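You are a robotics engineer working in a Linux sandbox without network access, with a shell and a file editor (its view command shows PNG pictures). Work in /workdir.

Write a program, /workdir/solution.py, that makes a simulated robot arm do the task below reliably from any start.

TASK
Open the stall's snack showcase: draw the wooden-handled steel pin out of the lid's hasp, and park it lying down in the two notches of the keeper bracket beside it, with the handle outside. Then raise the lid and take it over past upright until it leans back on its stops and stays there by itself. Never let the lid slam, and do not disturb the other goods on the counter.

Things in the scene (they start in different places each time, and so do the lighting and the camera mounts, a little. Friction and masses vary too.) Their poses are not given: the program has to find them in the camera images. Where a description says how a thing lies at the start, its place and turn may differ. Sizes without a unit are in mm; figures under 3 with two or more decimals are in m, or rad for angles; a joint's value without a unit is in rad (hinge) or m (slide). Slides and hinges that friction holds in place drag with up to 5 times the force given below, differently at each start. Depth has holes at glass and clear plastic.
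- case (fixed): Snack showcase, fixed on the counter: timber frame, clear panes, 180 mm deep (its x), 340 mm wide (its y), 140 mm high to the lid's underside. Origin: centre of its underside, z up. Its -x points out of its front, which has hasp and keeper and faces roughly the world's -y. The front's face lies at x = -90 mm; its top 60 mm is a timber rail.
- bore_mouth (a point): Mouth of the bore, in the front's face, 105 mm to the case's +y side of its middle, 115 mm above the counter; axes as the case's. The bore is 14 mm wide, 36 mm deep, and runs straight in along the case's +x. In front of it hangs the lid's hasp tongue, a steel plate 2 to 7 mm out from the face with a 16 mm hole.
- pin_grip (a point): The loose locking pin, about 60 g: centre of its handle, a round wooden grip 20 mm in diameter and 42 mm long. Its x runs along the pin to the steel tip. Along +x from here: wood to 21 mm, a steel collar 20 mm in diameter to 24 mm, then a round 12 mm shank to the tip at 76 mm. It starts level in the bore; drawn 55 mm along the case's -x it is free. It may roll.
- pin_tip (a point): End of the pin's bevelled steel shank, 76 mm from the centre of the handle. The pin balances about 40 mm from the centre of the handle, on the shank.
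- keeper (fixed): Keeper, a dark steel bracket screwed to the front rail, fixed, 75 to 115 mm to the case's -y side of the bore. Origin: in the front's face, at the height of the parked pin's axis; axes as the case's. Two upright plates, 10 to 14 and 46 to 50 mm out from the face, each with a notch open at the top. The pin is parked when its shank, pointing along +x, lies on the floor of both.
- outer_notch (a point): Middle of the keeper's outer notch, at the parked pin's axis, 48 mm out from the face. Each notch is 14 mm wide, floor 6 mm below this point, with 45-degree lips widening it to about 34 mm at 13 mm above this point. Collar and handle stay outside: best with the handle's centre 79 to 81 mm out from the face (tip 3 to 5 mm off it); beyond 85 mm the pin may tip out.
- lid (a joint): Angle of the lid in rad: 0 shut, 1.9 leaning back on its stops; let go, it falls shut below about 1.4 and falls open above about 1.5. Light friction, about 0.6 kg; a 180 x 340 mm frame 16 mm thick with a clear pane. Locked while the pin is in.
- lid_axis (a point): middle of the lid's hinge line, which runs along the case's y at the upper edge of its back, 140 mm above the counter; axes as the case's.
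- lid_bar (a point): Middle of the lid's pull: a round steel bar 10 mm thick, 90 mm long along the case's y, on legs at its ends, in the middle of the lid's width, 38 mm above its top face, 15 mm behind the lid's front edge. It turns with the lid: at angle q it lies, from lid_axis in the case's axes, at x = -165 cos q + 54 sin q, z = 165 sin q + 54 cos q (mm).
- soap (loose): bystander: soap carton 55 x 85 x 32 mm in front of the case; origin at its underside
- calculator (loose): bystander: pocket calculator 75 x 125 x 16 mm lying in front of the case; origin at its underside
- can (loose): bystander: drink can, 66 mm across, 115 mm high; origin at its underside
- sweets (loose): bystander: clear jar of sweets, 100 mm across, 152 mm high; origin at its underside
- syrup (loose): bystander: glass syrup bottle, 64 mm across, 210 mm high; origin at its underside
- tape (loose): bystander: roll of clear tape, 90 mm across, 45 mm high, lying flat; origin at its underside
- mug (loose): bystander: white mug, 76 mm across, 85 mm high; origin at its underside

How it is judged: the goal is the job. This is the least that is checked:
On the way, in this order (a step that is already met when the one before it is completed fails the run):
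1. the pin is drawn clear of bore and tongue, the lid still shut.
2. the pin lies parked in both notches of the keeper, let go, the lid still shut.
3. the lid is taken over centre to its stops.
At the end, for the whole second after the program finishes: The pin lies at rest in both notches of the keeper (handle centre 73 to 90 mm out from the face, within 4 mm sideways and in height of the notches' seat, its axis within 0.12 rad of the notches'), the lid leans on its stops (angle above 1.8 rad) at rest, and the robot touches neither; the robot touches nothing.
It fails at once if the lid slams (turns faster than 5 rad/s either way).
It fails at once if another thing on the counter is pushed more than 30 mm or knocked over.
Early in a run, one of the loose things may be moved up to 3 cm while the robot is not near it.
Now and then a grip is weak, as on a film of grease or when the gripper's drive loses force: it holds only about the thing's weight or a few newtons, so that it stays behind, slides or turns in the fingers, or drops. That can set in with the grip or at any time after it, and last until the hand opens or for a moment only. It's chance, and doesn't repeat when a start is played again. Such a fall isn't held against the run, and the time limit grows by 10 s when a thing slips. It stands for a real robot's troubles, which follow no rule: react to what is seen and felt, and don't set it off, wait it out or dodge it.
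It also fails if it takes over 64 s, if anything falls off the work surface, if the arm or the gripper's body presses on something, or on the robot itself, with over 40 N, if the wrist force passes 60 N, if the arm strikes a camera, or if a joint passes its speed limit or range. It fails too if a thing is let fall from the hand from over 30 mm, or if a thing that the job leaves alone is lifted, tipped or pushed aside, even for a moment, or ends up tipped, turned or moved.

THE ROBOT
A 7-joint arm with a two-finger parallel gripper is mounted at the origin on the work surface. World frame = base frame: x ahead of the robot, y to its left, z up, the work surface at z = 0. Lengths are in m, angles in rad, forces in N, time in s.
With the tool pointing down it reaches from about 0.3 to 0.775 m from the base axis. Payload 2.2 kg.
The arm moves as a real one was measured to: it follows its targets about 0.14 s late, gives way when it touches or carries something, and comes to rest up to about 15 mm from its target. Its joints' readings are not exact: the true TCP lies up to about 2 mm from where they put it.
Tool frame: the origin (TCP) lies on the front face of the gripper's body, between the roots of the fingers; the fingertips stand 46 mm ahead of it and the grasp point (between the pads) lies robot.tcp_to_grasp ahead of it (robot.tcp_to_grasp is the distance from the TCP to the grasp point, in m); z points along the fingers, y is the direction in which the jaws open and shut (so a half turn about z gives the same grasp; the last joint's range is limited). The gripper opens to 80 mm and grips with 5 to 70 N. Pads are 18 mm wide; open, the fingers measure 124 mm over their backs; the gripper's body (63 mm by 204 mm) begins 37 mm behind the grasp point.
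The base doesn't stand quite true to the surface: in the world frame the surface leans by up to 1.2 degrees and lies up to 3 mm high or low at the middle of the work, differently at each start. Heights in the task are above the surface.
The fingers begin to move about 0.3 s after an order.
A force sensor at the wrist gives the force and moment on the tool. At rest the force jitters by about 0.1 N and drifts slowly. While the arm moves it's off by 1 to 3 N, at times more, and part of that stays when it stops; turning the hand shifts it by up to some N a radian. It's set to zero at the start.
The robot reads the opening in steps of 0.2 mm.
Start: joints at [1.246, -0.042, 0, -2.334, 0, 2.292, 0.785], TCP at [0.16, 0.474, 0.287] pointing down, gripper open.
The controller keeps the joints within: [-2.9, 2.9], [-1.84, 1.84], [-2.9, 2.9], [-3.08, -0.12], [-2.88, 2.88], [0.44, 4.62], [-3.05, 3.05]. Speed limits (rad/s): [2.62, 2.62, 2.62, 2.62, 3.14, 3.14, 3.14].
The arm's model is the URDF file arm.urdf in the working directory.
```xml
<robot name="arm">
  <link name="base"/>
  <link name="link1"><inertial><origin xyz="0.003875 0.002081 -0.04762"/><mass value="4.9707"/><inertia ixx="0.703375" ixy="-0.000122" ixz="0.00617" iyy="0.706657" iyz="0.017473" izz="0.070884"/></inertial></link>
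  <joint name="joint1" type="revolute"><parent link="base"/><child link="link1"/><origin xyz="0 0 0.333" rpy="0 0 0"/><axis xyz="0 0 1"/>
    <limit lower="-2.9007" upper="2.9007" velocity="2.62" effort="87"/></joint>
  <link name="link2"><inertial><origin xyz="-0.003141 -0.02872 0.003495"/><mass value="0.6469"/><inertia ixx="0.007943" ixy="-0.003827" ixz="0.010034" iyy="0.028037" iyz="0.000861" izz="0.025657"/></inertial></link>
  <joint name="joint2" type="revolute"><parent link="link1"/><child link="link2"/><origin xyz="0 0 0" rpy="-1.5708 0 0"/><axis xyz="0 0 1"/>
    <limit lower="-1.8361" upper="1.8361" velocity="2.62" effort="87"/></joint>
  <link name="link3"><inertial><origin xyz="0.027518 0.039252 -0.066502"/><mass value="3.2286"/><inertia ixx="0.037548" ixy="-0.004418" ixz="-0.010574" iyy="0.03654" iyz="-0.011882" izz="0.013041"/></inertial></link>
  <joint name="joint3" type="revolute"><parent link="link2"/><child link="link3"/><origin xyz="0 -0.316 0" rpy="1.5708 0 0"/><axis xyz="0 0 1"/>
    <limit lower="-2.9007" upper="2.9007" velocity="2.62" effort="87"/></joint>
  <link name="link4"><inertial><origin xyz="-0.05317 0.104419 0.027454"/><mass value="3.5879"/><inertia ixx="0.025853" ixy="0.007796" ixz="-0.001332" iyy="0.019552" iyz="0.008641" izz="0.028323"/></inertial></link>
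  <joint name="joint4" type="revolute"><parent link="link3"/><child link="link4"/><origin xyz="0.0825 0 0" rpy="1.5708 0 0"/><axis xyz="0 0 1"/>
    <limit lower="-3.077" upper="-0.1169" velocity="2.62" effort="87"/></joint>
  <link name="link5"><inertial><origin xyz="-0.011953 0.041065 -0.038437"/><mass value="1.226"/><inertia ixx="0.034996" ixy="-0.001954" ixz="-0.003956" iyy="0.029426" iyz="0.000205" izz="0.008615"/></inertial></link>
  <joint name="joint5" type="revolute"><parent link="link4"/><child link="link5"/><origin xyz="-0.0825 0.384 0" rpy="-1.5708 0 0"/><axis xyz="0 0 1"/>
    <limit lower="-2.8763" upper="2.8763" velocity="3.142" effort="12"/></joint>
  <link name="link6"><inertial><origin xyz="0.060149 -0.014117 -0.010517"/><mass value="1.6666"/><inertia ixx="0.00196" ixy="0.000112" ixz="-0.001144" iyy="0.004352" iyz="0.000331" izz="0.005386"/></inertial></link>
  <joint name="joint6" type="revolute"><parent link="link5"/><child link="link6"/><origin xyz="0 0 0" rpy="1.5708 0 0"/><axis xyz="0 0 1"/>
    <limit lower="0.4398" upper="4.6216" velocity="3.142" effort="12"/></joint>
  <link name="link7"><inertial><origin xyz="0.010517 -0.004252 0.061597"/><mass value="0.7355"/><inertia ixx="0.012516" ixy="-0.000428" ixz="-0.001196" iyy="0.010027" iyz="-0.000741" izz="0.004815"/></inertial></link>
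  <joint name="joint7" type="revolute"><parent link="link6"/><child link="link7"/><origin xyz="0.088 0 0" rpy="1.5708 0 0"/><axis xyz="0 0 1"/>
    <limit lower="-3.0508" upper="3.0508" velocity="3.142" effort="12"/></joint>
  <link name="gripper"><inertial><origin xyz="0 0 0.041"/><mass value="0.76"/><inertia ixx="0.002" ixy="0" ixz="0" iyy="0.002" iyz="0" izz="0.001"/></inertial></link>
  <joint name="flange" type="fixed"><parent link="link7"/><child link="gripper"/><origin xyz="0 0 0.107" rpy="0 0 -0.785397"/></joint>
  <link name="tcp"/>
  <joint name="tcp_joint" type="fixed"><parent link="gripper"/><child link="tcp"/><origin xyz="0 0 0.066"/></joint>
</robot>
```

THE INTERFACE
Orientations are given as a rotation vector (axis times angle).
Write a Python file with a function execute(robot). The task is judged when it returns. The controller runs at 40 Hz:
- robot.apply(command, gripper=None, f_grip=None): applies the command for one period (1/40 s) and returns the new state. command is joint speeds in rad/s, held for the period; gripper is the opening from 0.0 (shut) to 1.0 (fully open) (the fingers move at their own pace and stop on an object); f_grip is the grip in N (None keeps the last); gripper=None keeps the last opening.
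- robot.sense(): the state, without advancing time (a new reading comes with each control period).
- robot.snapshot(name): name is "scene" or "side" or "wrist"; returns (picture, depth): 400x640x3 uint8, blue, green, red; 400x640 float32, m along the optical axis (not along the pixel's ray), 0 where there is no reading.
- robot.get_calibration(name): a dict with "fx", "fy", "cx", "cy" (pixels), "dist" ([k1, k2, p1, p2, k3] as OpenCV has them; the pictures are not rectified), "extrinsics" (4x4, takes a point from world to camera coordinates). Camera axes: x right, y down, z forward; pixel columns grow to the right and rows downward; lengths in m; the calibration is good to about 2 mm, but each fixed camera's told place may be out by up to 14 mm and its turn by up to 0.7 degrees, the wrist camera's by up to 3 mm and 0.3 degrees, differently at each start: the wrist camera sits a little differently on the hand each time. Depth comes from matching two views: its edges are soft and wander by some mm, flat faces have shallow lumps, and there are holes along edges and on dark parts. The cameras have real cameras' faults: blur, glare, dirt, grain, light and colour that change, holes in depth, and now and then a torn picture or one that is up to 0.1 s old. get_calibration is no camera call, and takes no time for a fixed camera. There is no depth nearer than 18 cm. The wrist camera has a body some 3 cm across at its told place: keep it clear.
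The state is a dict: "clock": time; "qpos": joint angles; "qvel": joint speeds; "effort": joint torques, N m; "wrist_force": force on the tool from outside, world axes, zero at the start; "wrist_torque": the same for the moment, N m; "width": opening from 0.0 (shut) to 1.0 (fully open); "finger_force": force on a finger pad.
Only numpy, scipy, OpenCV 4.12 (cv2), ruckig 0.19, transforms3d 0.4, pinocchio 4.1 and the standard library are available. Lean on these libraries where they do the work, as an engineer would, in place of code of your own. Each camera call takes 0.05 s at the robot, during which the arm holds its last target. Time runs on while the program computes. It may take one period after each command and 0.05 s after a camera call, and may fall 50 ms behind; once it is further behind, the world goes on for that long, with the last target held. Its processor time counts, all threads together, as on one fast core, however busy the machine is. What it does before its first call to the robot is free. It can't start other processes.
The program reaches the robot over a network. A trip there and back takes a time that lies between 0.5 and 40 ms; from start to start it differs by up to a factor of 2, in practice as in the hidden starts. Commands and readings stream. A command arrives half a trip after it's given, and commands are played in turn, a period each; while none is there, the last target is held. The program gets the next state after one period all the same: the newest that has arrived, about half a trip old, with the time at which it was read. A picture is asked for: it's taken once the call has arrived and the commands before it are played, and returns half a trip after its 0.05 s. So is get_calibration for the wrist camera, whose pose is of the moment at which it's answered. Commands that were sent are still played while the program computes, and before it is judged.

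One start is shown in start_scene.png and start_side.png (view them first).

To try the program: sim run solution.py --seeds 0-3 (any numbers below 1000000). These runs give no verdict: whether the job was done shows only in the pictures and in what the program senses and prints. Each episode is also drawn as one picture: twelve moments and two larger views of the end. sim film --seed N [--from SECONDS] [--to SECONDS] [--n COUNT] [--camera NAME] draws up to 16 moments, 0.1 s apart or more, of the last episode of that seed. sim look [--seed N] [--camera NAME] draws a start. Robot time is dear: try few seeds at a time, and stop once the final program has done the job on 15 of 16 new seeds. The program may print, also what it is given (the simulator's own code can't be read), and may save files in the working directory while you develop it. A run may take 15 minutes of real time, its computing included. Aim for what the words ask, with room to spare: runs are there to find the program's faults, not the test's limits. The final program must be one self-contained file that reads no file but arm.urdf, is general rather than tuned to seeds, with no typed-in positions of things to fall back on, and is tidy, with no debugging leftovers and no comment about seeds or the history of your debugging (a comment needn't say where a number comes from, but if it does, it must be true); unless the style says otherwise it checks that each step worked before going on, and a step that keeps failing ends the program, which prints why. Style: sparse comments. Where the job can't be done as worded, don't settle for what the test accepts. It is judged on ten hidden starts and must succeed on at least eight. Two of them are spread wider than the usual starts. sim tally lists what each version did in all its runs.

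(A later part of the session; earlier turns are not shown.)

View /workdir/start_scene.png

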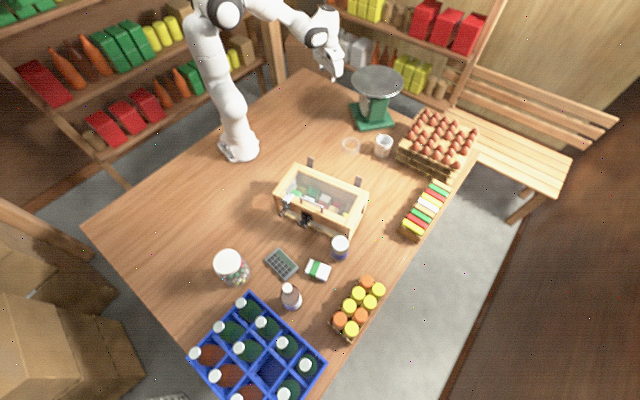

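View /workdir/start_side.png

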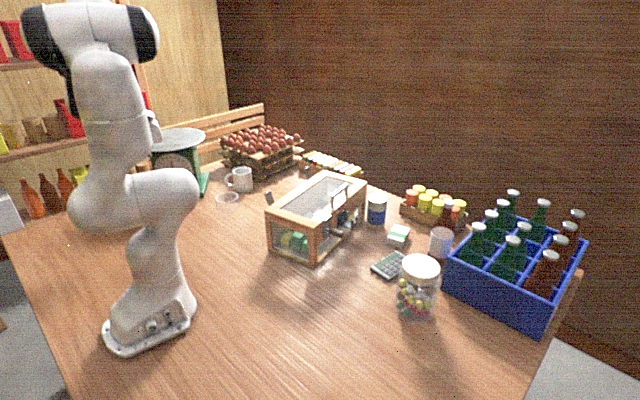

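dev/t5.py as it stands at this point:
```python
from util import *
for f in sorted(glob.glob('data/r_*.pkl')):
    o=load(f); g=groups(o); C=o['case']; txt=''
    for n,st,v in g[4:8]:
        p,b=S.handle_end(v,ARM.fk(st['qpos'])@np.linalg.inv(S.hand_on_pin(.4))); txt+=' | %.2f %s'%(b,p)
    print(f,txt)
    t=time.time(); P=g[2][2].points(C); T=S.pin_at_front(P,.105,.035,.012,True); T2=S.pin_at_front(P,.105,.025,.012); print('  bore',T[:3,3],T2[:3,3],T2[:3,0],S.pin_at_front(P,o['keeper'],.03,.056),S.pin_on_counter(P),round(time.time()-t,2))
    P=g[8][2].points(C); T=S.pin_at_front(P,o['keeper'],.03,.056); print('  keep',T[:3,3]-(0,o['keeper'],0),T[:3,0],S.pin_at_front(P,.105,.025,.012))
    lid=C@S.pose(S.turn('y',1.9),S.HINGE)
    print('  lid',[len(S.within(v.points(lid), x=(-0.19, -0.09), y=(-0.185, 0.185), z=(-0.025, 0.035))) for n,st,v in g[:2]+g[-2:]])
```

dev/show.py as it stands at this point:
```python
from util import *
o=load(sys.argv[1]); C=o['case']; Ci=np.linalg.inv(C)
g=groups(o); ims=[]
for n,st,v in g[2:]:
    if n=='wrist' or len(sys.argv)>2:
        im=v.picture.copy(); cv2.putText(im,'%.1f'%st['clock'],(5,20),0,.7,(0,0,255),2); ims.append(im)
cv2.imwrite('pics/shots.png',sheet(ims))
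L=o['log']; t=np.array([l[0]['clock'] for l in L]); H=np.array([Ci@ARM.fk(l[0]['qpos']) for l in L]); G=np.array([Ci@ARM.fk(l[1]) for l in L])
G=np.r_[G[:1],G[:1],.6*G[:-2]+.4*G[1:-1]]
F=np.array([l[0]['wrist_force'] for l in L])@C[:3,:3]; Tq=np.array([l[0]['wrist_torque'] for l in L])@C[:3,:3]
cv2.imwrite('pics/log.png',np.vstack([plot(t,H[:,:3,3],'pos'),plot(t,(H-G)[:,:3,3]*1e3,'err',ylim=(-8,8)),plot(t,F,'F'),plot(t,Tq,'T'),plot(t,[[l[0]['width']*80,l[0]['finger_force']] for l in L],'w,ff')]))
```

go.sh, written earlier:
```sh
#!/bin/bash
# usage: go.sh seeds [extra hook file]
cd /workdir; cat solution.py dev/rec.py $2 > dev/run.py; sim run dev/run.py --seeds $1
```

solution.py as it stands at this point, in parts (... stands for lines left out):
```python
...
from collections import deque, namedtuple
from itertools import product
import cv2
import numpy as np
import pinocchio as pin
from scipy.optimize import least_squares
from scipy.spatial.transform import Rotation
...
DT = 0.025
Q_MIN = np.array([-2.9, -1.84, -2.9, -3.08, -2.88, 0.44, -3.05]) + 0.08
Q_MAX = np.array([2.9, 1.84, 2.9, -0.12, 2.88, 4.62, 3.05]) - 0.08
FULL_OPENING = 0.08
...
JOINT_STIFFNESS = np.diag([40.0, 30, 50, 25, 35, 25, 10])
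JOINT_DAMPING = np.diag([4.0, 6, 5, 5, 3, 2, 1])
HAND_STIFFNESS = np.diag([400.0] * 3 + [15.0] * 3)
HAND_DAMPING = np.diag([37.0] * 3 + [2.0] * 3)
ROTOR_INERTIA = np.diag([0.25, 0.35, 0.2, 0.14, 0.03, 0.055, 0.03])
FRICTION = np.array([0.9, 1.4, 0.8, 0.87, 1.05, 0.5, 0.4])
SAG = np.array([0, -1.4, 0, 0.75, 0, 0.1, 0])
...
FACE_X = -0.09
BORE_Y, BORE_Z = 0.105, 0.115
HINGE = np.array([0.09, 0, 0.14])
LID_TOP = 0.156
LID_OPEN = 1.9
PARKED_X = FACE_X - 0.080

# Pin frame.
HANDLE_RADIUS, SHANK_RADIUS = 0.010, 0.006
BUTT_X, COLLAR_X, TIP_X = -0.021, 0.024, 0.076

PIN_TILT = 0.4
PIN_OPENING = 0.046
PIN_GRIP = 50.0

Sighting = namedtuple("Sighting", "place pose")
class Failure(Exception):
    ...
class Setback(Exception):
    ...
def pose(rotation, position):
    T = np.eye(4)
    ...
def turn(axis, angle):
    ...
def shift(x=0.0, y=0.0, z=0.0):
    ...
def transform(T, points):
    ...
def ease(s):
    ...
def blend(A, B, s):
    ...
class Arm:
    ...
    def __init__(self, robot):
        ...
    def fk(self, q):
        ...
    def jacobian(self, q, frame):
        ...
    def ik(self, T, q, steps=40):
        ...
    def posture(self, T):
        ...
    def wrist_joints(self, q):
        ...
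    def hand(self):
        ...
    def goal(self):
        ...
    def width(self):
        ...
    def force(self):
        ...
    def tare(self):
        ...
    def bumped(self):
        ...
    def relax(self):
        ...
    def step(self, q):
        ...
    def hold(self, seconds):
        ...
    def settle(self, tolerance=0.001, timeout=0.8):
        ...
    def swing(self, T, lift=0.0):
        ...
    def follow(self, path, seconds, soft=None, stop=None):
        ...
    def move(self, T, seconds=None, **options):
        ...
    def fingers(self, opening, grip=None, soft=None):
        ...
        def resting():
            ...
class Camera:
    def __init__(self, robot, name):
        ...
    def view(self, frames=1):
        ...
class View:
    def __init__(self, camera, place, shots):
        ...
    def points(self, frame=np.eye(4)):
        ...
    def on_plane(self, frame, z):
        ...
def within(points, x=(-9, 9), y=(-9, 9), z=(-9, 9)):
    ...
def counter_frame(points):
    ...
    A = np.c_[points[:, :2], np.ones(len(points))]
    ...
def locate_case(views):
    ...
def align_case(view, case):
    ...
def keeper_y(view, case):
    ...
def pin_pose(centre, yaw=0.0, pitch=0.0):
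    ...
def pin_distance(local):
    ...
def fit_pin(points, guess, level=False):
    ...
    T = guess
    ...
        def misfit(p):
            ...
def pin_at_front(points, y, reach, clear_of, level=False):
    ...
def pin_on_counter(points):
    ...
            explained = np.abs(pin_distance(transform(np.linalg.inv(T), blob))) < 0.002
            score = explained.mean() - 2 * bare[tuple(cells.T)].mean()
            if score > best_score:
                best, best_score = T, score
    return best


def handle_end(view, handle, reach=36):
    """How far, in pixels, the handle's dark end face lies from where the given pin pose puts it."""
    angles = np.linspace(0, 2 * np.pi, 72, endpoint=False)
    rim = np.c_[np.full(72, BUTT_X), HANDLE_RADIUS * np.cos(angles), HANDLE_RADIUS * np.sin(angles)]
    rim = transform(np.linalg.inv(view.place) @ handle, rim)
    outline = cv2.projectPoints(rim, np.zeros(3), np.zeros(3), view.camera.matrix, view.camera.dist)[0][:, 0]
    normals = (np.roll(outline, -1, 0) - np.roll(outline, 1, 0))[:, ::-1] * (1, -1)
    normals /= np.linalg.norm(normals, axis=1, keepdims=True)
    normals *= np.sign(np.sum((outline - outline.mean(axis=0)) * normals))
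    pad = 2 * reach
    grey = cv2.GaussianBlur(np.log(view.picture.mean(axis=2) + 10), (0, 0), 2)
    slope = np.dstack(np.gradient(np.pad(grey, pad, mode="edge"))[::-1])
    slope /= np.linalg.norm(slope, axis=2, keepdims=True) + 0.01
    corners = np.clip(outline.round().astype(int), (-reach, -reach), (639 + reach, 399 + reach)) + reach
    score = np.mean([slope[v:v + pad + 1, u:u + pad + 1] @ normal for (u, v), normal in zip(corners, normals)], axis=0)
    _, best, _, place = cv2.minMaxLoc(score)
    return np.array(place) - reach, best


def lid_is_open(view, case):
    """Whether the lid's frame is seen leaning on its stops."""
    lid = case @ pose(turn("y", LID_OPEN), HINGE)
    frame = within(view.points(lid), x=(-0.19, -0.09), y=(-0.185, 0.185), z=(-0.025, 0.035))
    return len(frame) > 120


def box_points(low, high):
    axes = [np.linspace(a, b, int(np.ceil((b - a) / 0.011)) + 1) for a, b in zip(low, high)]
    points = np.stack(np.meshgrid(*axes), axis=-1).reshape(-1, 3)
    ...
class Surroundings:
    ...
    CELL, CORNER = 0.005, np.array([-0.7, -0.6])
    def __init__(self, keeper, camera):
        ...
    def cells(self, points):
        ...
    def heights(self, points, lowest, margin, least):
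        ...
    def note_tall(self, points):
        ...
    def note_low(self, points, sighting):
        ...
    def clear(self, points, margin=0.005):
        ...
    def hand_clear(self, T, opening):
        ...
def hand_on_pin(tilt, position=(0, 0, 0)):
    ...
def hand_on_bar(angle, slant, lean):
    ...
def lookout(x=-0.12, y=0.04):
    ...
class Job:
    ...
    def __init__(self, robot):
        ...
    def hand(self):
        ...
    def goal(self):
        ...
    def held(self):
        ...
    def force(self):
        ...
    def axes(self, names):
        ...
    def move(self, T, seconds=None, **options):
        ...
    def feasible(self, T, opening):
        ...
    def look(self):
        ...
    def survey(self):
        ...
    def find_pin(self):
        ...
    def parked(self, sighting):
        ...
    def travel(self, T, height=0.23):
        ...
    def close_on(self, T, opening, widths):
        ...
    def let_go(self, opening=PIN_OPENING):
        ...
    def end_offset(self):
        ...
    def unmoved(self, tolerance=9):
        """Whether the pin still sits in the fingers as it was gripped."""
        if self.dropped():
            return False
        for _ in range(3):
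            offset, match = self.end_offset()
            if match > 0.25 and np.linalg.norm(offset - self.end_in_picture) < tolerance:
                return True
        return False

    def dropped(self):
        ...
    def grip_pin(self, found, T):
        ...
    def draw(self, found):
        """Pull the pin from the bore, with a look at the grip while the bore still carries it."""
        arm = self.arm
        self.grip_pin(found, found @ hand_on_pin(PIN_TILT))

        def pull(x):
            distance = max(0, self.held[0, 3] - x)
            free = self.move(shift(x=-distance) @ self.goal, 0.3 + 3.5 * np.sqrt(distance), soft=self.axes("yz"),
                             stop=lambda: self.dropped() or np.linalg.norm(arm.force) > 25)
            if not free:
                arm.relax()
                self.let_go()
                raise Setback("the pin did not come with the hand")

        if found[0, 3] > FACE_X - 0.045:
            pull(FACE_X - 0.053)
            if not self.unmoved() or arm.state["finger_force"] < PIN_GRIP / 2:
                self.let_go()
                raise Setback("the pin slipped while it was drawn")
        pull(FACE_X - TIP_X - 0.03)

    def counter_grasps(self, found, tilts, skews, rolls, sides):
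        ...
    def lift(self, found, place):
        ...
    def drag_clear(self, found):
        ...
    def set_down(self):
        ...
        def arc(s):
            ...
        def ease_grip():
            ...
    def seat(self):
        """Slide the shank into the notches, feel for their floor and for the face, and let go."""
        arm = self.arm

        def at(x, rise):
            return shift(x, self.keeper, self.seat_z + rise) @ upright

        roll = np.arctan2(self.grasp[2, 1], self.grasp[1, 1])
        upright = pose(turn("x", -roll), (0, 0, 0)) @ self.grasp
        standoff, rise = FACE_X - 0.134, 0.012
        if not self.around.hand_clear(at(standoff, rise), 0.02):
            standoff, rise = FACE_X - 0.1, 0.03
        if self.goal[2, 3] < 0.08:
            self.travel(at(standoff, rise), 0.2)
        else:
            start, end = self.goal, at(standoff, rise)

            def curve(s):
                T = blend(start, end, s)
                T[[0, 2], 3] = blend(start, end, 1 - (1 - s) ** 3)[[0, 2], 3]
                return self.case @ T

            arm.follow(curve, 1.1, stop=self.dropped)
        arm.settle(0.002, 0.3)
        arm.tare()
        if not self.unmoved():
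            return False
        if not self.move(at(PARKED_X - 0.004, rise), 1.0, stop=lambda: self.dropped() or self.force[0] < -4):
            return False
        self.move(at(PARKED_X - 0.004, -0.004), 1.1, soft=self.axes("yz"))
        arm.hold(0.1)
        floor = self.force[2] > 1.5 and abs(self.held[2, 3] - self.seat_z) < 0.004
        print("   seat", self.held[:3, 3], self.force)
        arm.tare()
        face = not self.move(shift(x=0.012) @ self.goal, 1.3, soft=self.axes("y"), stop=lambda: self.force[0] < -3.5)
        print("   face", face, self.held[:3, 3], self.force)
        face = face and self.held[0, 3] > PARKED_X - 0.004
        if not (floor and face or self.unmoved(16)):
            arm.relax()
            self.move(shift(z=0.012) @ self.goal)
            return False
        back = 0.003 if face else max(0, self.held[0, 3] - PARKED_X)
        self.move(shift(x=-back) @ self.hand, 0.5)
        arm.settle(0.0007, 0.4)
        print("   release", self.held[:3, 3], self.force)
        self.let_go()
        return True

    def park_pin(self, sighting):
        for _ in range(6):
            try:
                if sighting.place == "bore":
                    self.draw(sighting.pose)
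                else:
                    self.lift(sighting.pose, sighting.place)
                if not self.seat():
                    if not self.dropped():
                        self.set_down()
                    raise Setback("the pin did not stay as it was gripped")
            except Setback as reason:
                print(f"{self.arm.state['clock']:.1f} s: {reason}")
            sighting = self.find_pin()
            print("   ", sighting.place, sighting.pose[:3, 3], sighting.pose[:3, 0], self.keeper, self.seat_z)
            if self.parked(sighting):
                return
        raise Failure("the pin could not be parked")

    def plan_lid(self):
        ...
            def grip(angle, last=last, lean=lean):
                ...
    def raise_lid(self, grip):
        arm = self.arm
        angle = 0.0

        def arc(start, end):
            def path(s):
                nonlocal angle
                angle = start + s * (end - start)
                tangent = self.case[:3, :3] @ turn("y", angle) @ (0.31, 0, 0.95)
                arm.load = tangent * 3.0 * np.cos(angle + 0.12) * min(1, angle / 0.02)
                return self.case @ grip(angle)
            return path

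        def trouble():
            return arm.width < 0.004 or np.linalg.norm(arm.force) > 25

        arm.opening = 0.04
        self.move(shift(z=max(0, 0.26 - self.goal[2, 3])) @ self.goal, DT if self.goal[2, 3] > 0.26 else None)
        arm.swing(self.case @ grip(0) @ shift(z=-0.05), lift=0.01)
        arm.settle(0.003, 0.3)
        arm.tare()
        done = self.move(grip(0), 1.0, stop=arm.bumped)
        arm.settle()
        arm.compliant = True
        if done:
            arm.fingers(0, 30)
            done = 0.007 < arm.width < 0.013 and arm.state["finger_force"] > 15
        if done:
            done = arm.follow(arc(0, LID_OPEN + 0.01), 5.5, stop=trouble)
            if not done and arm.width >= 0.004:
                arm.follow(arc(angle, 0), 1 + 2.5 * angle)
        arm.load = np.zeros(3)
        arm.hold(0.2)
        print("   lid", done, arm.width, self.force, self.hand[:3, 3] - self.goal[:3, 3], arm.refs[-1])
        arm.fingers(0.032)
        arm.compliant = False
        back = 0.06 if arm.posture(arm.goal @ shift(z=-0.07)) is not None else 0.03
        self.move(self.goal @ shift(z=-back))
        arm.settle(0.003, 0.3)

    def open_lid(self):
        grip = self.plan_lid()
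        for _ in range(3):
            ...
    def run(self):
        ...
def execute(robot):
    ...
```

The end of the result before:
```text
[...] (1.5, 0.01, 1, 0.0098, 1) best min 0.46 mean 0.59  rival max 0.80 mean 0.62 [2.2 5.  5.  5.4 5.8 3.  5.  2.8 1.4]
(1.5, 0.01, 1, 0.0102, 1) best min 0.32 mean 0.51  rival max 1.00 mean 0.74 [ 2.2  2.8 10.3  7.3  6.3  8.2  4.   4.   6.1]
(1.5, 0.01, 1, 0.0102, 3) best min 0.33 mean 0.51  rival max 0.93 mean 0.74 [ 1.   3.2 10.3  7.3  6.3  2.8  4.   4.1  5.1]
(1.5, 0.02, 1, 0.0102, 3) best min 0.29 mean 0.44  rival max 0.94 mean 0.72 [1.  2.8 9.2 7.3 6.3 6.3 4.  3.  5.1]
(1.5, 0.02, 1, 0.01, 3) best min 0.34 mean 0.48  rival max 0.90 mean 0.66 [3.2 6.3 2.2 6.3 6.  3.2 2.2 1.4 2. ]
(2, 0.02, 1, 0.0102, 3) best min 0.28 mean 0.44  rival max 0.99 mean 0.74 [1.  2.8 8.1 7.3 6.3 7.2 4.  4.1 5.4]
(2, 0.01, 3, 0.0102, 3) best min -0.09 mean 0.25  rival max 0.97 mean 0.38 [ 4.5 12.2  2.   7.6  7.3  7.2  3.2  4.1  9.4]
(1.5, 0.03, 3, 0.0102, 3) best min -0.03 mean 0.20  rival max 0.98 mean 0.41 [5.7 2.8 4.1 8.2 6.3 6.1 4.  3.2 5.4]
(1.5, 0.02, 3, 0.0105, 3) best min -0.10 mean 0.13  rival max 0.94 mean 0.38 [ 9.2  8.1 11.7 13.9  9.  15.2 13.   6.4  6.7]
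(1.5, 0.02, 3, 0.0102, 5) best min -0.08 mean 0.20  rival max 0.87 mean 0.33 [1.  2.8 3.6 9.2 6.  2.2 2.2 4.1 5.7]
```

```bash
cd /workdir; sed -i 's/^for P in .*/for P in [(1.5,.01,1,.0096,1),(1.5,.01,1,.0096,3),(1.5,.01,1,.0094,3),(1.5,.02,1,.0096,3),(1.5,.02,1,.0098,3),(2,.01,1,.0096,3),(1.5,.02,2,.0096,3),(1.5,.02,1,.0096,2),(1.2,.02,1,.0096,3),(1.5,.02,1,.0092,3)]:/' dev/t6.py; python3 dev/t6.py
```

```text
(1.5, 0.01, 1, 0.0096, 1) best min 0.46 mean 0.63  rival max 0.73 mean 0.55 [1.4 4.5 4.  1.  3.6 3.  1.4 2.2 1.4]
(1.5, 0.01, 1, 0.0096, 3) best min 0.46 mean 0.65  rival max 0.73 mean 0.56 [2.  6.7 5.8 1.4 4.  2.8 1.4 1.  1.4]
(1.5, 0.01, 1, 0.0094, 3) best min 0.52 mean 0.68  rival max 0.75 mean 0.53 [1.4 1.4 5.8 1.4 4.1 3.  1.  1.  1.4]
(1.5, 0.02, 1, 0.0096, 3) best min 0.39 mean 0.56  rival max 0.69 mean 0.52 [1.  5.8 4.5 1.  3.  2.2 1.4 1.4 1.4]
(1.5, 0.02, 1, 0.0098, 3) best min 0.39 mean 0.53  rival max 0.77 mean 0.58 [1.4 5.1 3.2 4.1 5.  4.1 3.6 1.4 1. ]
(2, 0.01, 1, 0.0096, 3) best min 0.45 mean 0.64  rival max 0.79 mean 0.59 [2.8 5.1 5.7 1.4 4.  2.8 1.4 1.4 1.4]
(1.5, 0.02, 2, 0.0096, 3) best min 0.27 mean 0.49  rival max 0.58 mean 0.34 [2.2 5.8 5.8 1.4 4.  2.2 1.4 1.4 1.4]
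(1.5, 0.02, 1, 0.0096, 2) best min 0.39 mean 0.56  rival max 0.68 mean 0.51 [1.  3.2 4.  1.  3.  2.2 1.4 1.4 1.4]
(1.2, 0.02, 1, 0.0096, 3) best min 0.40 mean 0.57  rival max 0.70 mean 0.51 [2.2 5.  4.5 1.4 3.  1.4 2.2 1.4 1.4]
(1.5, 0.02, 1, 0.0092, 3) best min 0.43 mean 0.61  rival max 0.69 mean 0.48 [1.4 2.2 2.  1.  2.  2.2 1.4 1.  1.4]
```

```bash
cd /workdir; python3 - <<'E'
s=open('solution.py').read()
a=s.index('def handle_end'); b=s.index('def lid_is_open')
s=s[:a]+'''def handle_end(view, handle, reach=36):
    """Offset in pixels of the handle's end face from where a pin pose puts it, and the match's strength."""
    angles = np.linspace(0, 2 * np.pi, 72, endpoint=False)
    rim = np.c_[np.full(72, BUTT_X), BUTT_RADIUS * np.cos(angles), BUTT_RADIUS * np.sin(angles)]
    rim = transform(np.linalg.inv(view.place) @ handle, rim)
    outline = cv2.projectPoints(rim, np.zeros(3), np.zeros(3), view.camera.matrix, view.camera.dist)[0][:, 0]
    tangents = (np.roll(outline, -1, axis=0) - np.roll(outline, 1, axis=0)) @ (1, 1j)
    corners = outline.round().astype(int) - reach
    origin, size = corners.min(axis=0), np.ptp(corners, axis=0) + 2 * reach + 1
    patch = cv2.getRectSubPix(view.picture, size.tolist(), (origin + (size - 1) / 2).tolist(), patchType=cv2.CV_32F)
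    colour = np.log(patch + 10)
    colour = cv2.GaussianBlur(3 * colour - 2 * colour.mean(axis=2, keepdims=True), (0, 0), 1.5)
    down, right = np.gradient(colour, axis=(0, 1))
    slope = right + 1j * down
    # Squared directions make the match blind to which side of an edge is the brighter.
    edges = (slope ** 2).sum(axis=2) / (np.linalg.norm(slope, axis=2) + 0.015) ** 2
    normals = -(tangents / np.abs(tangents)) ** 2
    score = np.mean([(edges[v:v + 2 * reach + 1, u:u + 2 * reach + 1] * normal.conj()).real
                     for (u, v), normal in zip(corners - origin, normals)], axis=0)
    _, best, _, place = cv2.minMaxLoc(score)
    return np.array(place) - reach, best


'''+s[b:]
s=s.replace("HANDLE_RADIUS, SHANK_RADIUS = 0.010, 0.006","HANDLE_RADIUS, BUTT_RADIUS, SHANK_RADIUS = 0.010, 0.0092, 0.006").replace("match > 0.25","match > 0.3")
open('solution.py','w').write(s)
E
python3 dev/t5.py | grep pkl
cat > dev/mkhook.sh <<'E'
#!/bin/bash
# mkhook.sh x_out opening_mm steps [force]
cat > /workdir/dev/hook.py <<F
_H=dict(n=0)
def _hook(s,g,f):
    if _JOB and _JOB[0].grasp is not None and g==0 and _H['n']<$3:
        j=_JOB[0]
        if _H['n'] or -0.09-j.held[0,3]>$1:
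            if not _H['n']: print('INJECT',j.arm.state['clock'])
            _H['n']+=1
            return $2/80, ${4:-f}
    return g,f
F
E
chmod +x dev/mkhook.sh; dev/go.sh 2; dev/mkhook.sh 0.085 19.9 12; dev/go.sh 7 dev/hook.py
```

```text
data/r_219107314.pkl  | 0.62 [6 4] | 0.57 [7 4] | 0.61 [7 4] | 0.68 [7 3]
data/r_219111016.pkl  | 0.51 [-11   2] | 0.52 [-11   4] | 0.51 [-12   3] | 0.62 [-10   2]
data/r_219248808.pkl  | 0.71 [-1  4] | 0.66 [-1  6] | 0.69 [-2  4] | 0.73 [0 3]
data/r_219249754.pkl  | 0.76 [5 2] | 0.77 [6 2] | 0.77 [6 2] | 0.79 [5 2]
data/r_219252524.pkl  | 0.66 [4 2] | 0.69 [3 4] | 0.66 [5 2] | 0.69 [4 2]
data/r_219288550.pkl  | 0.62 [ 7 -3] | 0.54 [ 9 -4] | 0.59 [ 9 -4] | 0.55 [ 6 -2]
data/r_219292474.pkl  | 0.77 [-4 -1] | 0.72 [-3 -1] | 0.73 [-3 -2] | 0.79 [-4 -2]
data/r_219293554.pkl  | 0.57 [-5 -2] | 0.67 [-5 -2] | 0.70 [-5 -3] | 0.68 [-5 -2]
data/r_219297998.pkl  | 0.61 [6 1] | 0.54 [7 1] | 0.49 [7 1] | 0.66 [5 0]
seed 2: ran (38.05 s, 0.35 s of it while the program computed)
  peaks (forces smoothed over 0.04 s; joint_speed as a share of its limit): {'wrist_N': 10.12, 'joint_speed': 0.47}
  printed:
       end (array([8, 6]), 0.4860110067794276) 6.4
       end (array([7, 7]), 0.4759578855960289) 6.4
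       end (array([5, 7]), 0.5319507005816072) 6.4
       end (array([5, 6]), 0.5841506682722192) 7.3
    9.0 s: the pin slipped while it was drawn
        bore [-0.1421  0.104   0.107 ] [0.9898 0.0028 0.1424] 0.01789202473110445 0.11412283749108477
       end (array([7, 8]), 0.40462590762473144) 14.0
       end (array([7, 8]), 0.4029744046476114) 14.0
       end (array([7, 8]), 0.40446915636280534) 14.0
       end (array([7, 8]), 0.5928921683409709) 16.6
       seat [-0.174  0.018  0.113] [0.1862 0.3138 3.0724]
       face True [-0.167   0.017   0.1126] [-3.6135  1.4883  5.0129]
       release [-0.1677  0.017   0.1127] [1.8445 0.6349 2.7443]
        keeper [-0.1698  0.0184  0.1132] [ 0.9999 -0.0149  0.006 ] 0.01789202473110445 0.11412283749108477
       lid True 0.009346583850931676 [-4.4355  4.2529  4.168 ] [-0.0058  0.0016  0.0013] [ 0.4688  0.578   0.     -1.4288 -0.6898  1.7502  1.6252]
    Done: the pin is parked and the lid leans on its stops.
    data/r_219872622.pkl t=36.7
seed 2 drawn, picture: /workdir/pics/film_20_2.png
1 run
seed 7: ran (38.8 s, 0.46 s of it while the program computed)
  peaks (forces smoothed over 0.04 s; joint_speed as a share of its limit): {'wrist_N': 10.61, 'joint_speed': 0.67}
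  printed:
       end (array([-3,  0]), 0.7574578700904258) 6.7
       end (array([-3,  0]), 0.7556320729998108) 6.7
       end (array([-3,  0]), 0.7559597105777306) 6.7
       end (array([-4,  0]), 0.6983114014373606) 7.6
    INJECT 8.3417
    9.6 s: the pin did not stay as it was gripped
        counter [-0.2104  0.1052  0.0113] [ 0.9969 -0.0206 -0.0758] 0.024509826532761885 0.11339478622448125
       end (array([-1, -1]), 0.492178909463125) 15.0
       end (array([-1, -1]), 0.4930675627485876) 15.0
       end (array([-1, -1]), 0.4933789003379194) 15.0
       end (array([-3, -1]), 0.6764784044917751) 17.0
       seat [-0.1739  0.0246  0.1125] [0.2231 0.0523 2.7425]
       face True [-0.1676  0.0241  0.112 ] [-3.7024  2.3249  4.4285]
       release [-0.1686  0.0242  0.112 ] [1.0281 0.705  3.6284]
        keeper [-0.1691  0.0239  0.1125] [0.9998 0.0166 0.0061] 0.024509826532761885 0.11339478622448125
       lid True 0.009346583850931676 [ 3.1863 -0.2213  3.3614] [-0.0016 -0.0001  0.0008] [ 0.6426  0.6187  0.     -1.3689 -0.7808  1.7805  1.7081]
    Done: the pin is parked and the lid leans on its stops.
    data/r_219925985.pkl t=37.5
seed 7 drawn, picture: /workdir/pics/film_21_7.png
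1 run
```

```bash
cd /workdir; python3 dev/show.py data/r_219925985.pkl; cp pics/shots.png pics/shots7.png; python3 dev/show.py data/r_219872622.pkl
```

View /workdir/pics/log.png

View /workdir/pics/shots7.png

View /workdir/pics/film_21_7.png

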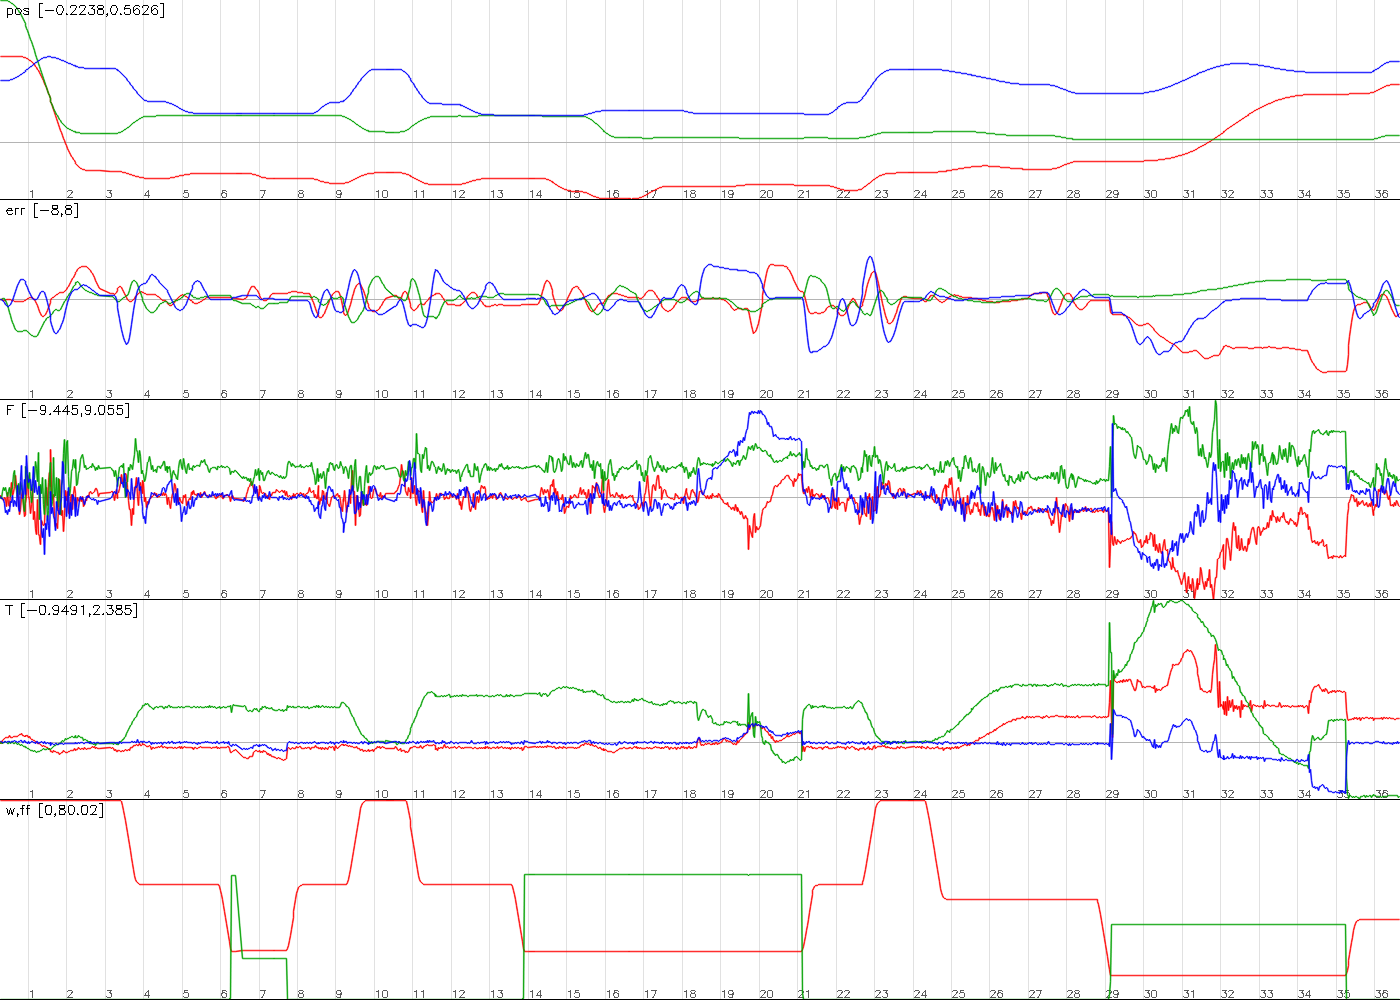

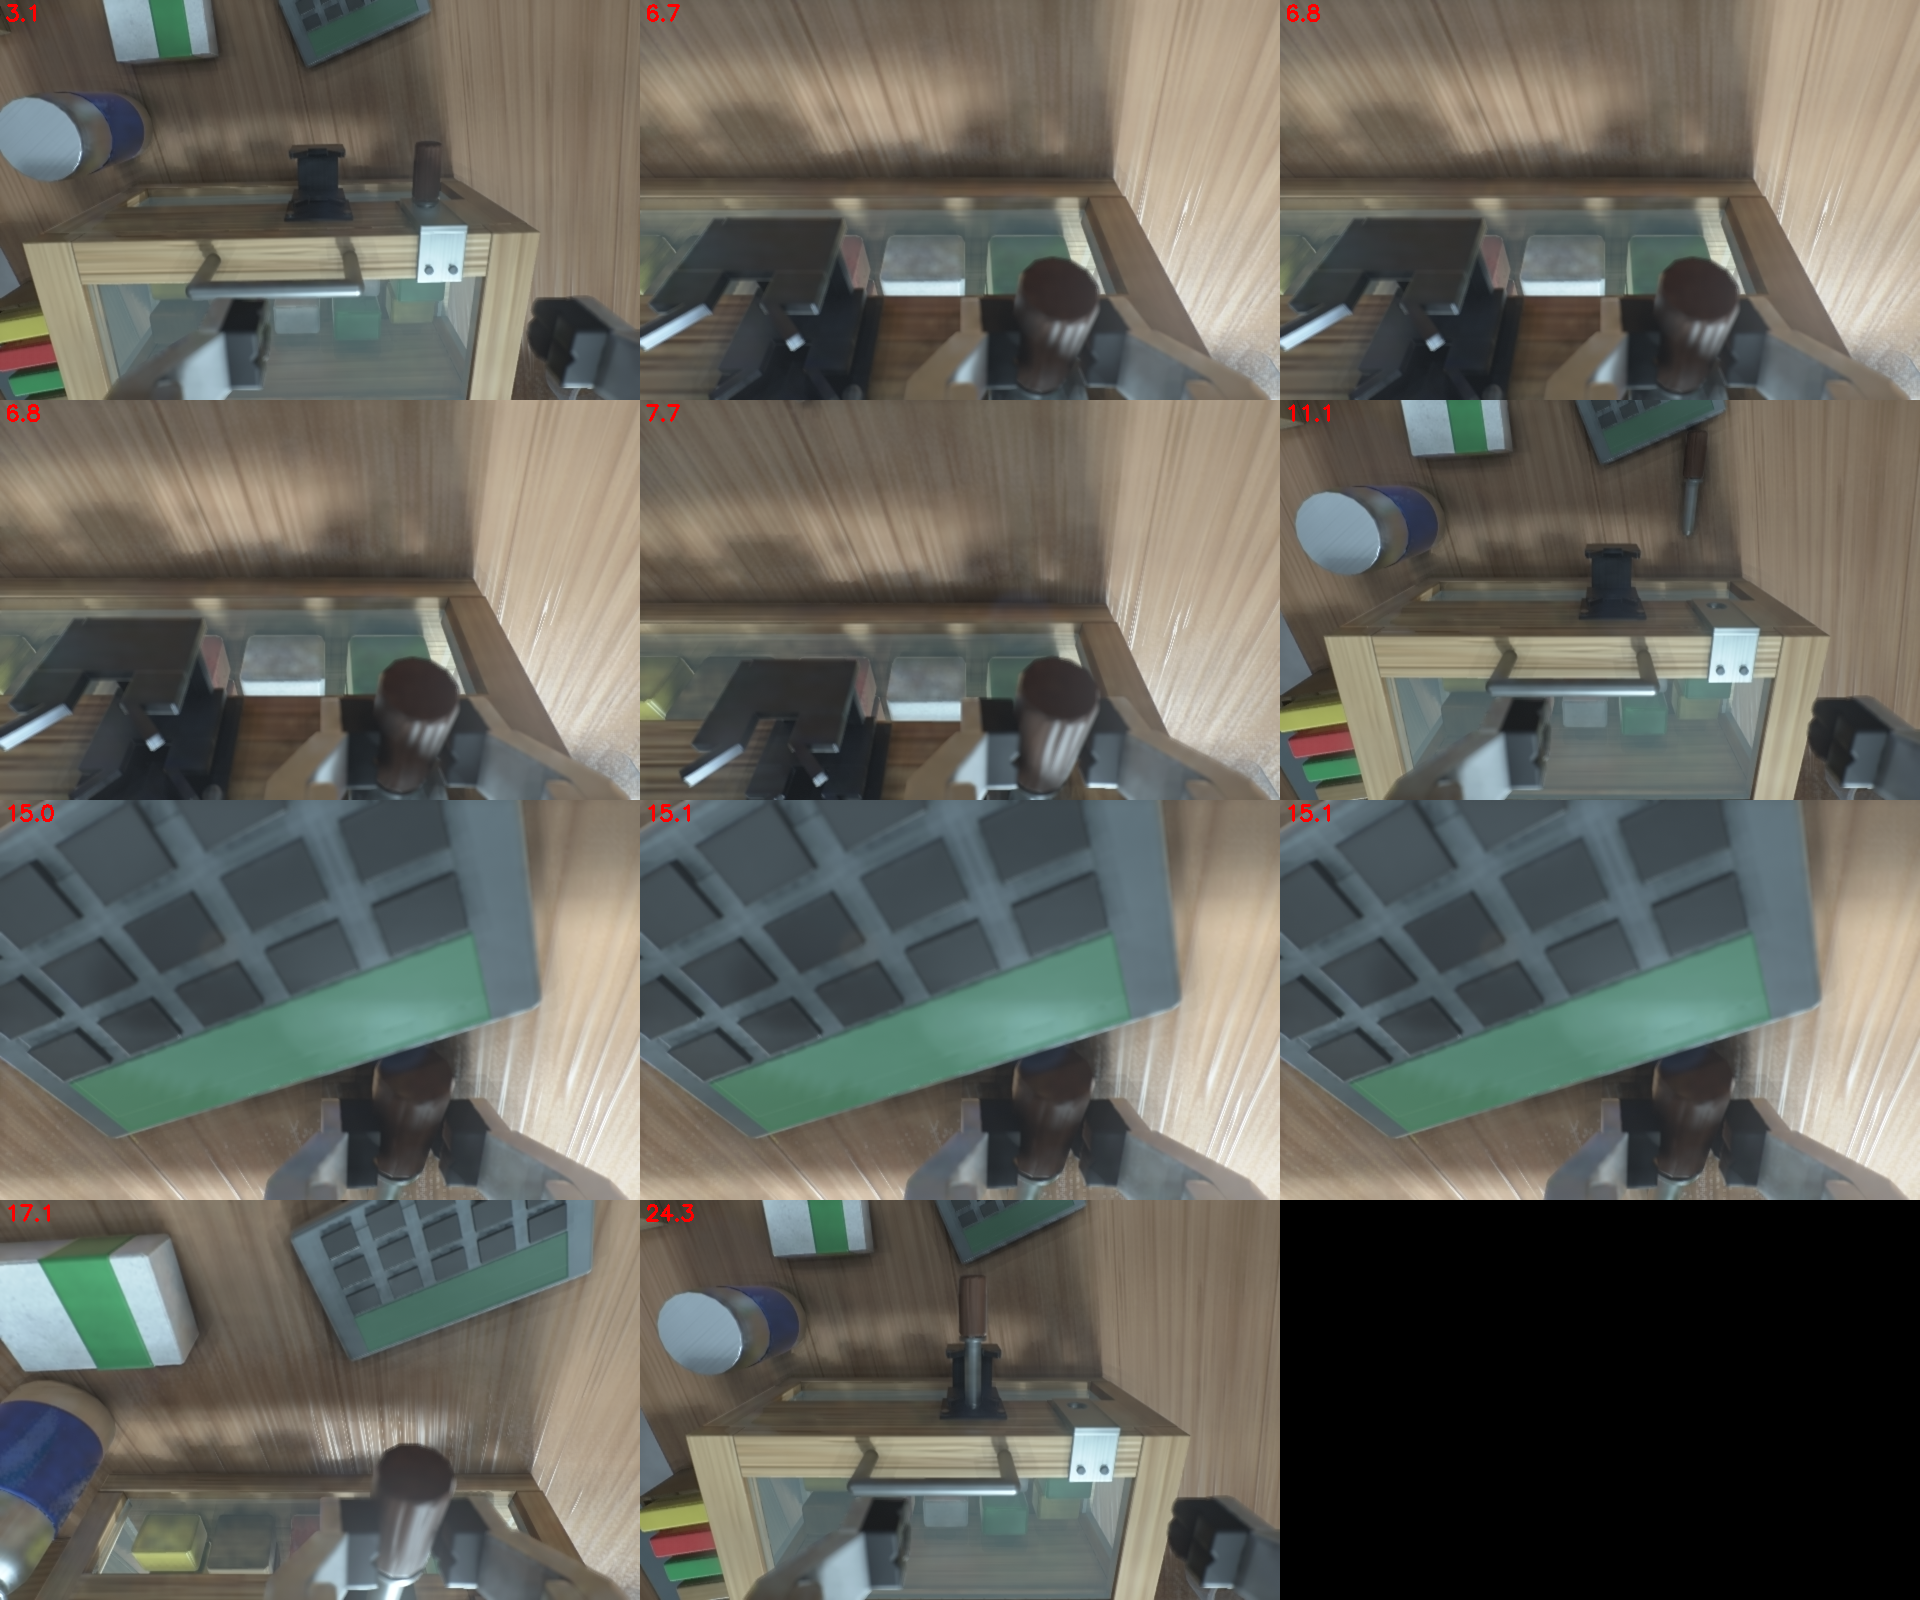

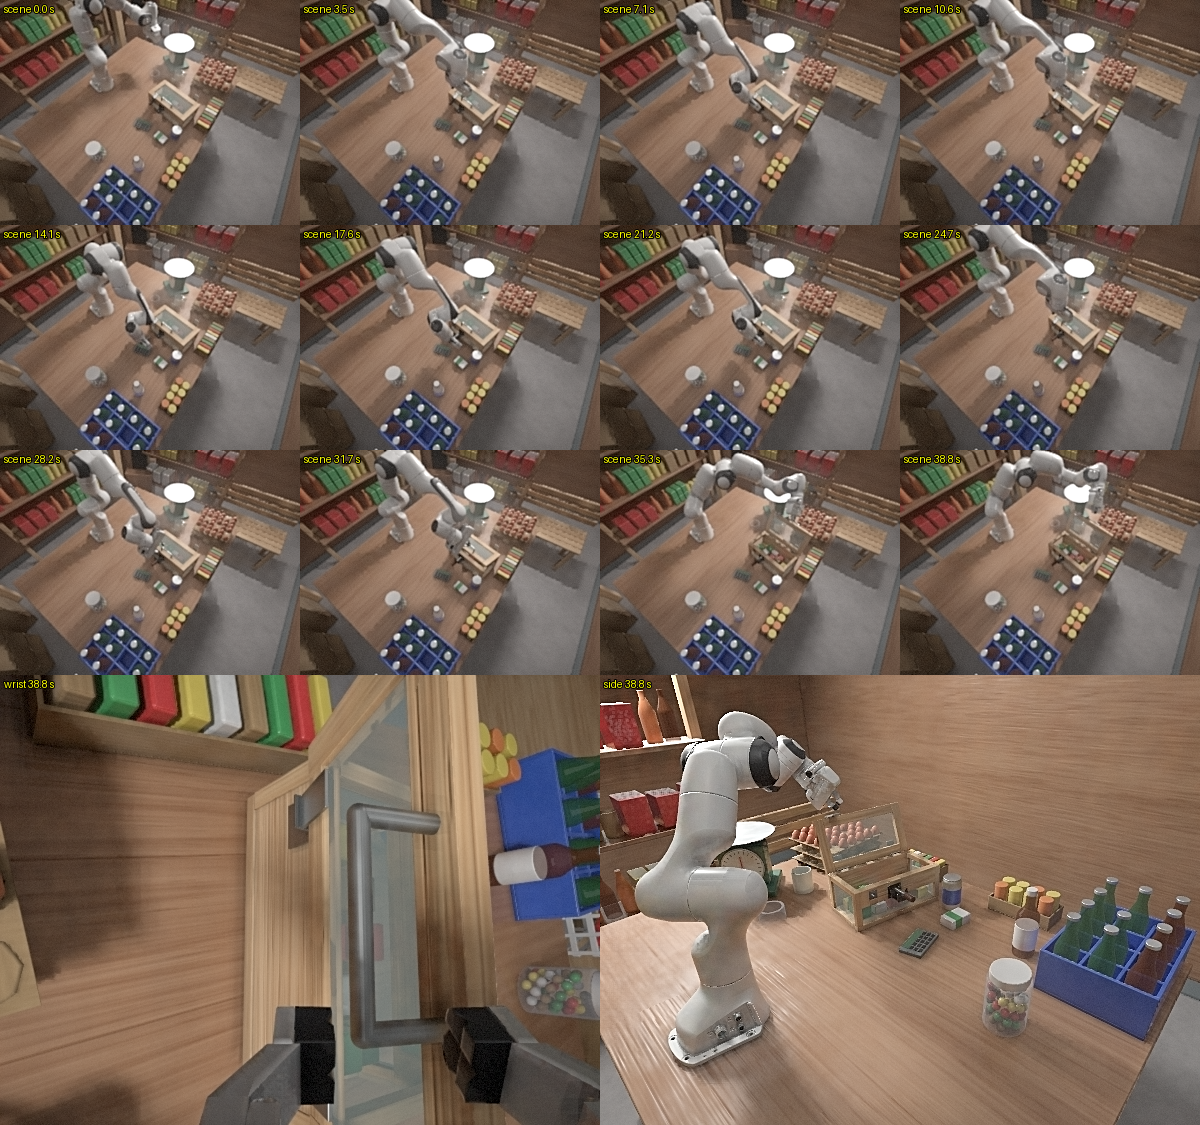

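```bash
cd /workdir; python3 - <<'E'
s=open('solution.py').read()
a=s.index('        self.move(at(PARKED_X - 0.004, -0.004)'); b=s.index('    def park_pin')
s=s[:a]+'''        arm.compliant = True
        self.move(at(PARKED_X - 0.004, -0.005), 1.1, soft=self.axes("y"))
        arm.hold(0.1)
        floor = self.force[2] > 1.5 and abs(self.held[2, 3] - self.seat_z) < 0.004
        print("   seat", self.held[:3, 3], self.force)
        face = not self.move(shift(x=0.016, z=0.002) @ self.goal, 1.4, soft=self.axes("y"),
                             stop=lambda: self.force[0] < -3.5)
        print("   face", face, self.held[:3, 3], self.force)
        face = face and self.held[0, 3] > PARKED_X - 0.004
        seated = floor and face or self.unmoved(16)
        back = 0.003 if face else max(0, self.held[0, 3] - PARKED_X)
        self.move(shift(x=-back, z=0.0003 if seated else 0.012) @ self.hand, 0.5)
        arm.compliant = False
        arm.settle(0.0007, 0.4)
        print("   release", self.held[:3, 3], self.force)
        if seated:
            self.let_go()
        return seated

'''+s[b:]
s=s.replace("pull(FACE_X - 0.053)","pull(FACE_X - 0.05)").replace("found[0, 3] > FACE_X - 0.045","found[0, 3] > FACE_X - 0.043")
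open('solution.py','w').write(s)
E
dev/mkhook.sh 0.095 19.6 12; dev/go.sh 4 dev/hook.py;  dev/mkhook.sh 0.11 19.9 3; dev/go.sh 6 dev/hook.py
```

```text
seed 4: ran (31.18 s, 0.34 s of it while the program computed)
  peaks (forces smoothed over 0.04 s; joint_speed as a share of its limit): {'wrist_N': 12.02, 'joint_speed': 0.47}
  printed:
       end (array([2, 6]), 0.6926289268382742) 6.6
       end (array([2, 6]), 0.6868037532988656) 6.6
       end (array([2, 6]), 0.6921680972439851) 6.6
       end (array([0, 6]), 0.6729380967102182) 7.5
    INJECT 8.35
       end (array([0, 7]), 0.6261930527733575) 10.0
       seat [-0.1744  0.0044  0.1122] [-0.0334  0.3079  3.3762]
       face True [-0.169   0.004   0.1124] [-3.8462  1.5821  3.494 ]
       release [-0.1713  0.0039  0.1125] [1.0099 1.8692 2.1625]
        keeper [-0.1691  0.0039  0.1128] [ 1.     -0.0047  0.0015] 0.004898216363143378 0.11354759663620605
       lid True 0.009346583850931676 [-0.4439  0.7176  0.961 ] [-0.002  -0.0001  0.0027] [ 0.627   0.6918  0.     -1.2398 -0.6411  1.5831  1.6862]
    Done: the pin is parked and the lid leans on its stops.
    data/r_220003657.pkl t=29.8
seed 4 drawn, picture: /workdir/pics/film_22_4.png
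1 run
seed 6: ran (30.91 s, 0.39 s of it while the program computed)
  peaks (forces smoothed over 0.04 s; joint_speed as a share of its limit): {'wrist_N': 7.43, 'joint_speed': 0.46}
  printed:
       end (array([ 7, -1]), 0.6208519185252315) 6.4
       end (array([ 7, -1]), 0.6404953838616773) 6.4
       end (array([ 7, -1]), 0.6307040680874633) 6.4
       end (array([ 7, -1]), 0.6233616340802457) 7.3
    INJECT 8.7417
       end (array([7, 4]), 0.4454913323106925) 9.8
       seat [-0.1752  0.0147  0.1146] [-1.4642  0.7216  4.0697]
       face True [-0.1744  0.014   0.1146] [-3.8195  0.4721  4.6827]
       end (array([7, 2]), 0.6280050758819624) 12.6
       release [-0.1749  0.0136  0.1155] [-1.0769 -0.2064  2.2851]
        keeper [-0.1736  0.0146  0.1131] [ 1.     -0.009  -0.0028] 0.01517282965956796 0.11339711655006465
       lid True 0.009346583850931676 [-0.648   0.2359  0.8252] [-0.0015  0.0003  0.001 ] [ 0.6179  0.6349  0.     -1.3283 -0.6872  1.7107  1.5808]
    Done: the pin is parked and the lid leans on its stops.
    data/r_220052285.pkl t=29.6
seed 6 drawn, picture: /workdir/pics/film_23_6.png
1 run
```

```bash
cd /workdir; python3 - <<'E'
s=open('solution.py').read()
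s=s.replace('''        face = not self.move(shift(x=0.016, z=0.002) @ self.goal, 1.4, soft=self.axes("y"),
                             stop=lambda: self.force[0] < -3.5)
''','''        self.move(shift(z=0.001) @ self.hand, 0.3)
        face = not self.move(shift(x=0.016) @ self.goal, 1.4, soft=self.axes("y"), stop=lambda: self.force[0] < -3.5)
''').replace("z=0.0003 if seated else 0.012","z=0 if seated else 0.012")
open('solution.py','w').write(s)
E
dev/mkhook.sh 0.095 19.8 12; dev/go.sh 5 dev/hook.py;  dev/mkhook.sh 0.11 19.9 5; dev/go.sh 3 dev/hook.py
```

```text
seed 5: ran (52.48 s, 0.44 s of it while the program computed)
  peaks (forces smoothed over 0.04 s; joint_speed as a share of its limit): {'wrist_N': 12.29, 'joint_speed': 0.49}
  printed:
       end (array([6, 3]), 0.7716505644557754) 6.3
       end (array([6, 3]), 0.7675839091369879) 6.3
       end (array([6, 3]), 0.7682353080235504) 6.3
       end (array([6, 3]), 0.7596182888263876) 7.2
    INJECT 8.05
       end (array([-21, -32]), 0.24156843758246646) 9.7
       end (array([-19, -23]), 0.23814593872368672) 9.7
       end (array([-19, -26]), 0.21935456916802798) 9.7
    15.6 s: the pin did not stay as it was gripped
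        counter [-0.2463  0.1726  0.0112] [-0.9965 -0.0084 -0.0836] 0.005208313705167228 0.1139425367431495
       end (array([ 3, -7]), 0.47931823086288006) 24.7
       end (array([ 5, -5]), 0.4956728089855366) 24.7
       end (array([ 2, -9]), 0.4495199778617773) 24.7
       end (array([ 7, -5]), 0.8165979470967107) 30.7
       seat [-0.1745  0.0044  0.1128] [-0.4792  0.2946  2.3939]
       face True [-0.1643  0.0042  0.1137] [-3.5246  0.1798 -0.3308]
       release [-0.1669  0.0042  0.1137] [-0.1947  0.2377 -0.5158]
        keeper [-0.1712  0.0054  0.1132] [1.     0.0053 0.0033] 0.005208313705167228 0.1139425367431495
       lid True 0.009346583850931676 [5.8852 2.1411 2.0264] [-0.0009  0.001   0.0036] [ 0.5838  0.5317  0.     -1.4999 -0.6881  1.7664  1.6465]
    Done: the pin is parked and the lid leans on its stops.
    data/r_220133228.pkl t=51.1
seed 5 drawn, picture: /workdir/pics/film_24_5.png
1 run
seed 3: ran (45.39 s, 0.46 s of it while the program computed)
  peaks (forces smoothed over 0.04 s; joint_speed as a share of its limit): {'wrist_N': 6.38, 'joint_speed': 0.49}
  printed:
       end (array([4, 2]), 0.6887196656056276) 6.7
       end (array([4, 2]), 0.6874033570472542) 6.7
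       end (array([4, 2]), 0.6889425674920169) 6.7
       end (array([4, 3]), 0.7094511530441524) 7.6
    INJECT 9.05
       end (array([11, 36]), 0.31480294389459496) 10.1
       end (array([ 9, 36]), 0.3181553221091809) 10.1
       end (array([ 9, 36]), 0.35233246761862064) 10.1
    16.0 s: the pin did not stay as it was gripped
        counter [-0.2407  0.1705  0.0117] [ 0.9966 -0.0126 -0.082 ] 0.006343811529221559 0.11389855842067143
       end (array([4, 6]), 0.5653283970089096) 21.7
       end (array([5, 6]), 0.5668355249589608) 21.7
       end (array([4, 6]), 0.5682598395273399) 21.7
       end (array([4, 8]), 0.7016813009275691) 23.9
       seat [-0.1745  0.0064  0.1123] [-0.3091  0.499   2.1961]
       face True [-0.1691  0.0066  0.1136] [-3.5413 -0.0921 -0.657 ]
       release [-0.1724  0.0071  0.114 ] [-0.7402  0.1317 -0.3035]
        keeper [-0.1707  0.007   0.113 ] [ 0.9999 -0.0074  0.0094] 0.006343811529221559 0.11389855842067143
       lid True 0.009346583850931676 [-0.2133  0.1912  1.9542] [-0.0021  0.0005  0.0019] [ 0.4434  0.0252  0.     -2.2508 -0.8823  2.12    1.6585]
    Done: the pin is parked and the lid leans on its stops.
    data/r_220212448.pkl t=44.0
seed 3 drawn, picture: /workdir/pics/film_25_3.png
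1 run
```

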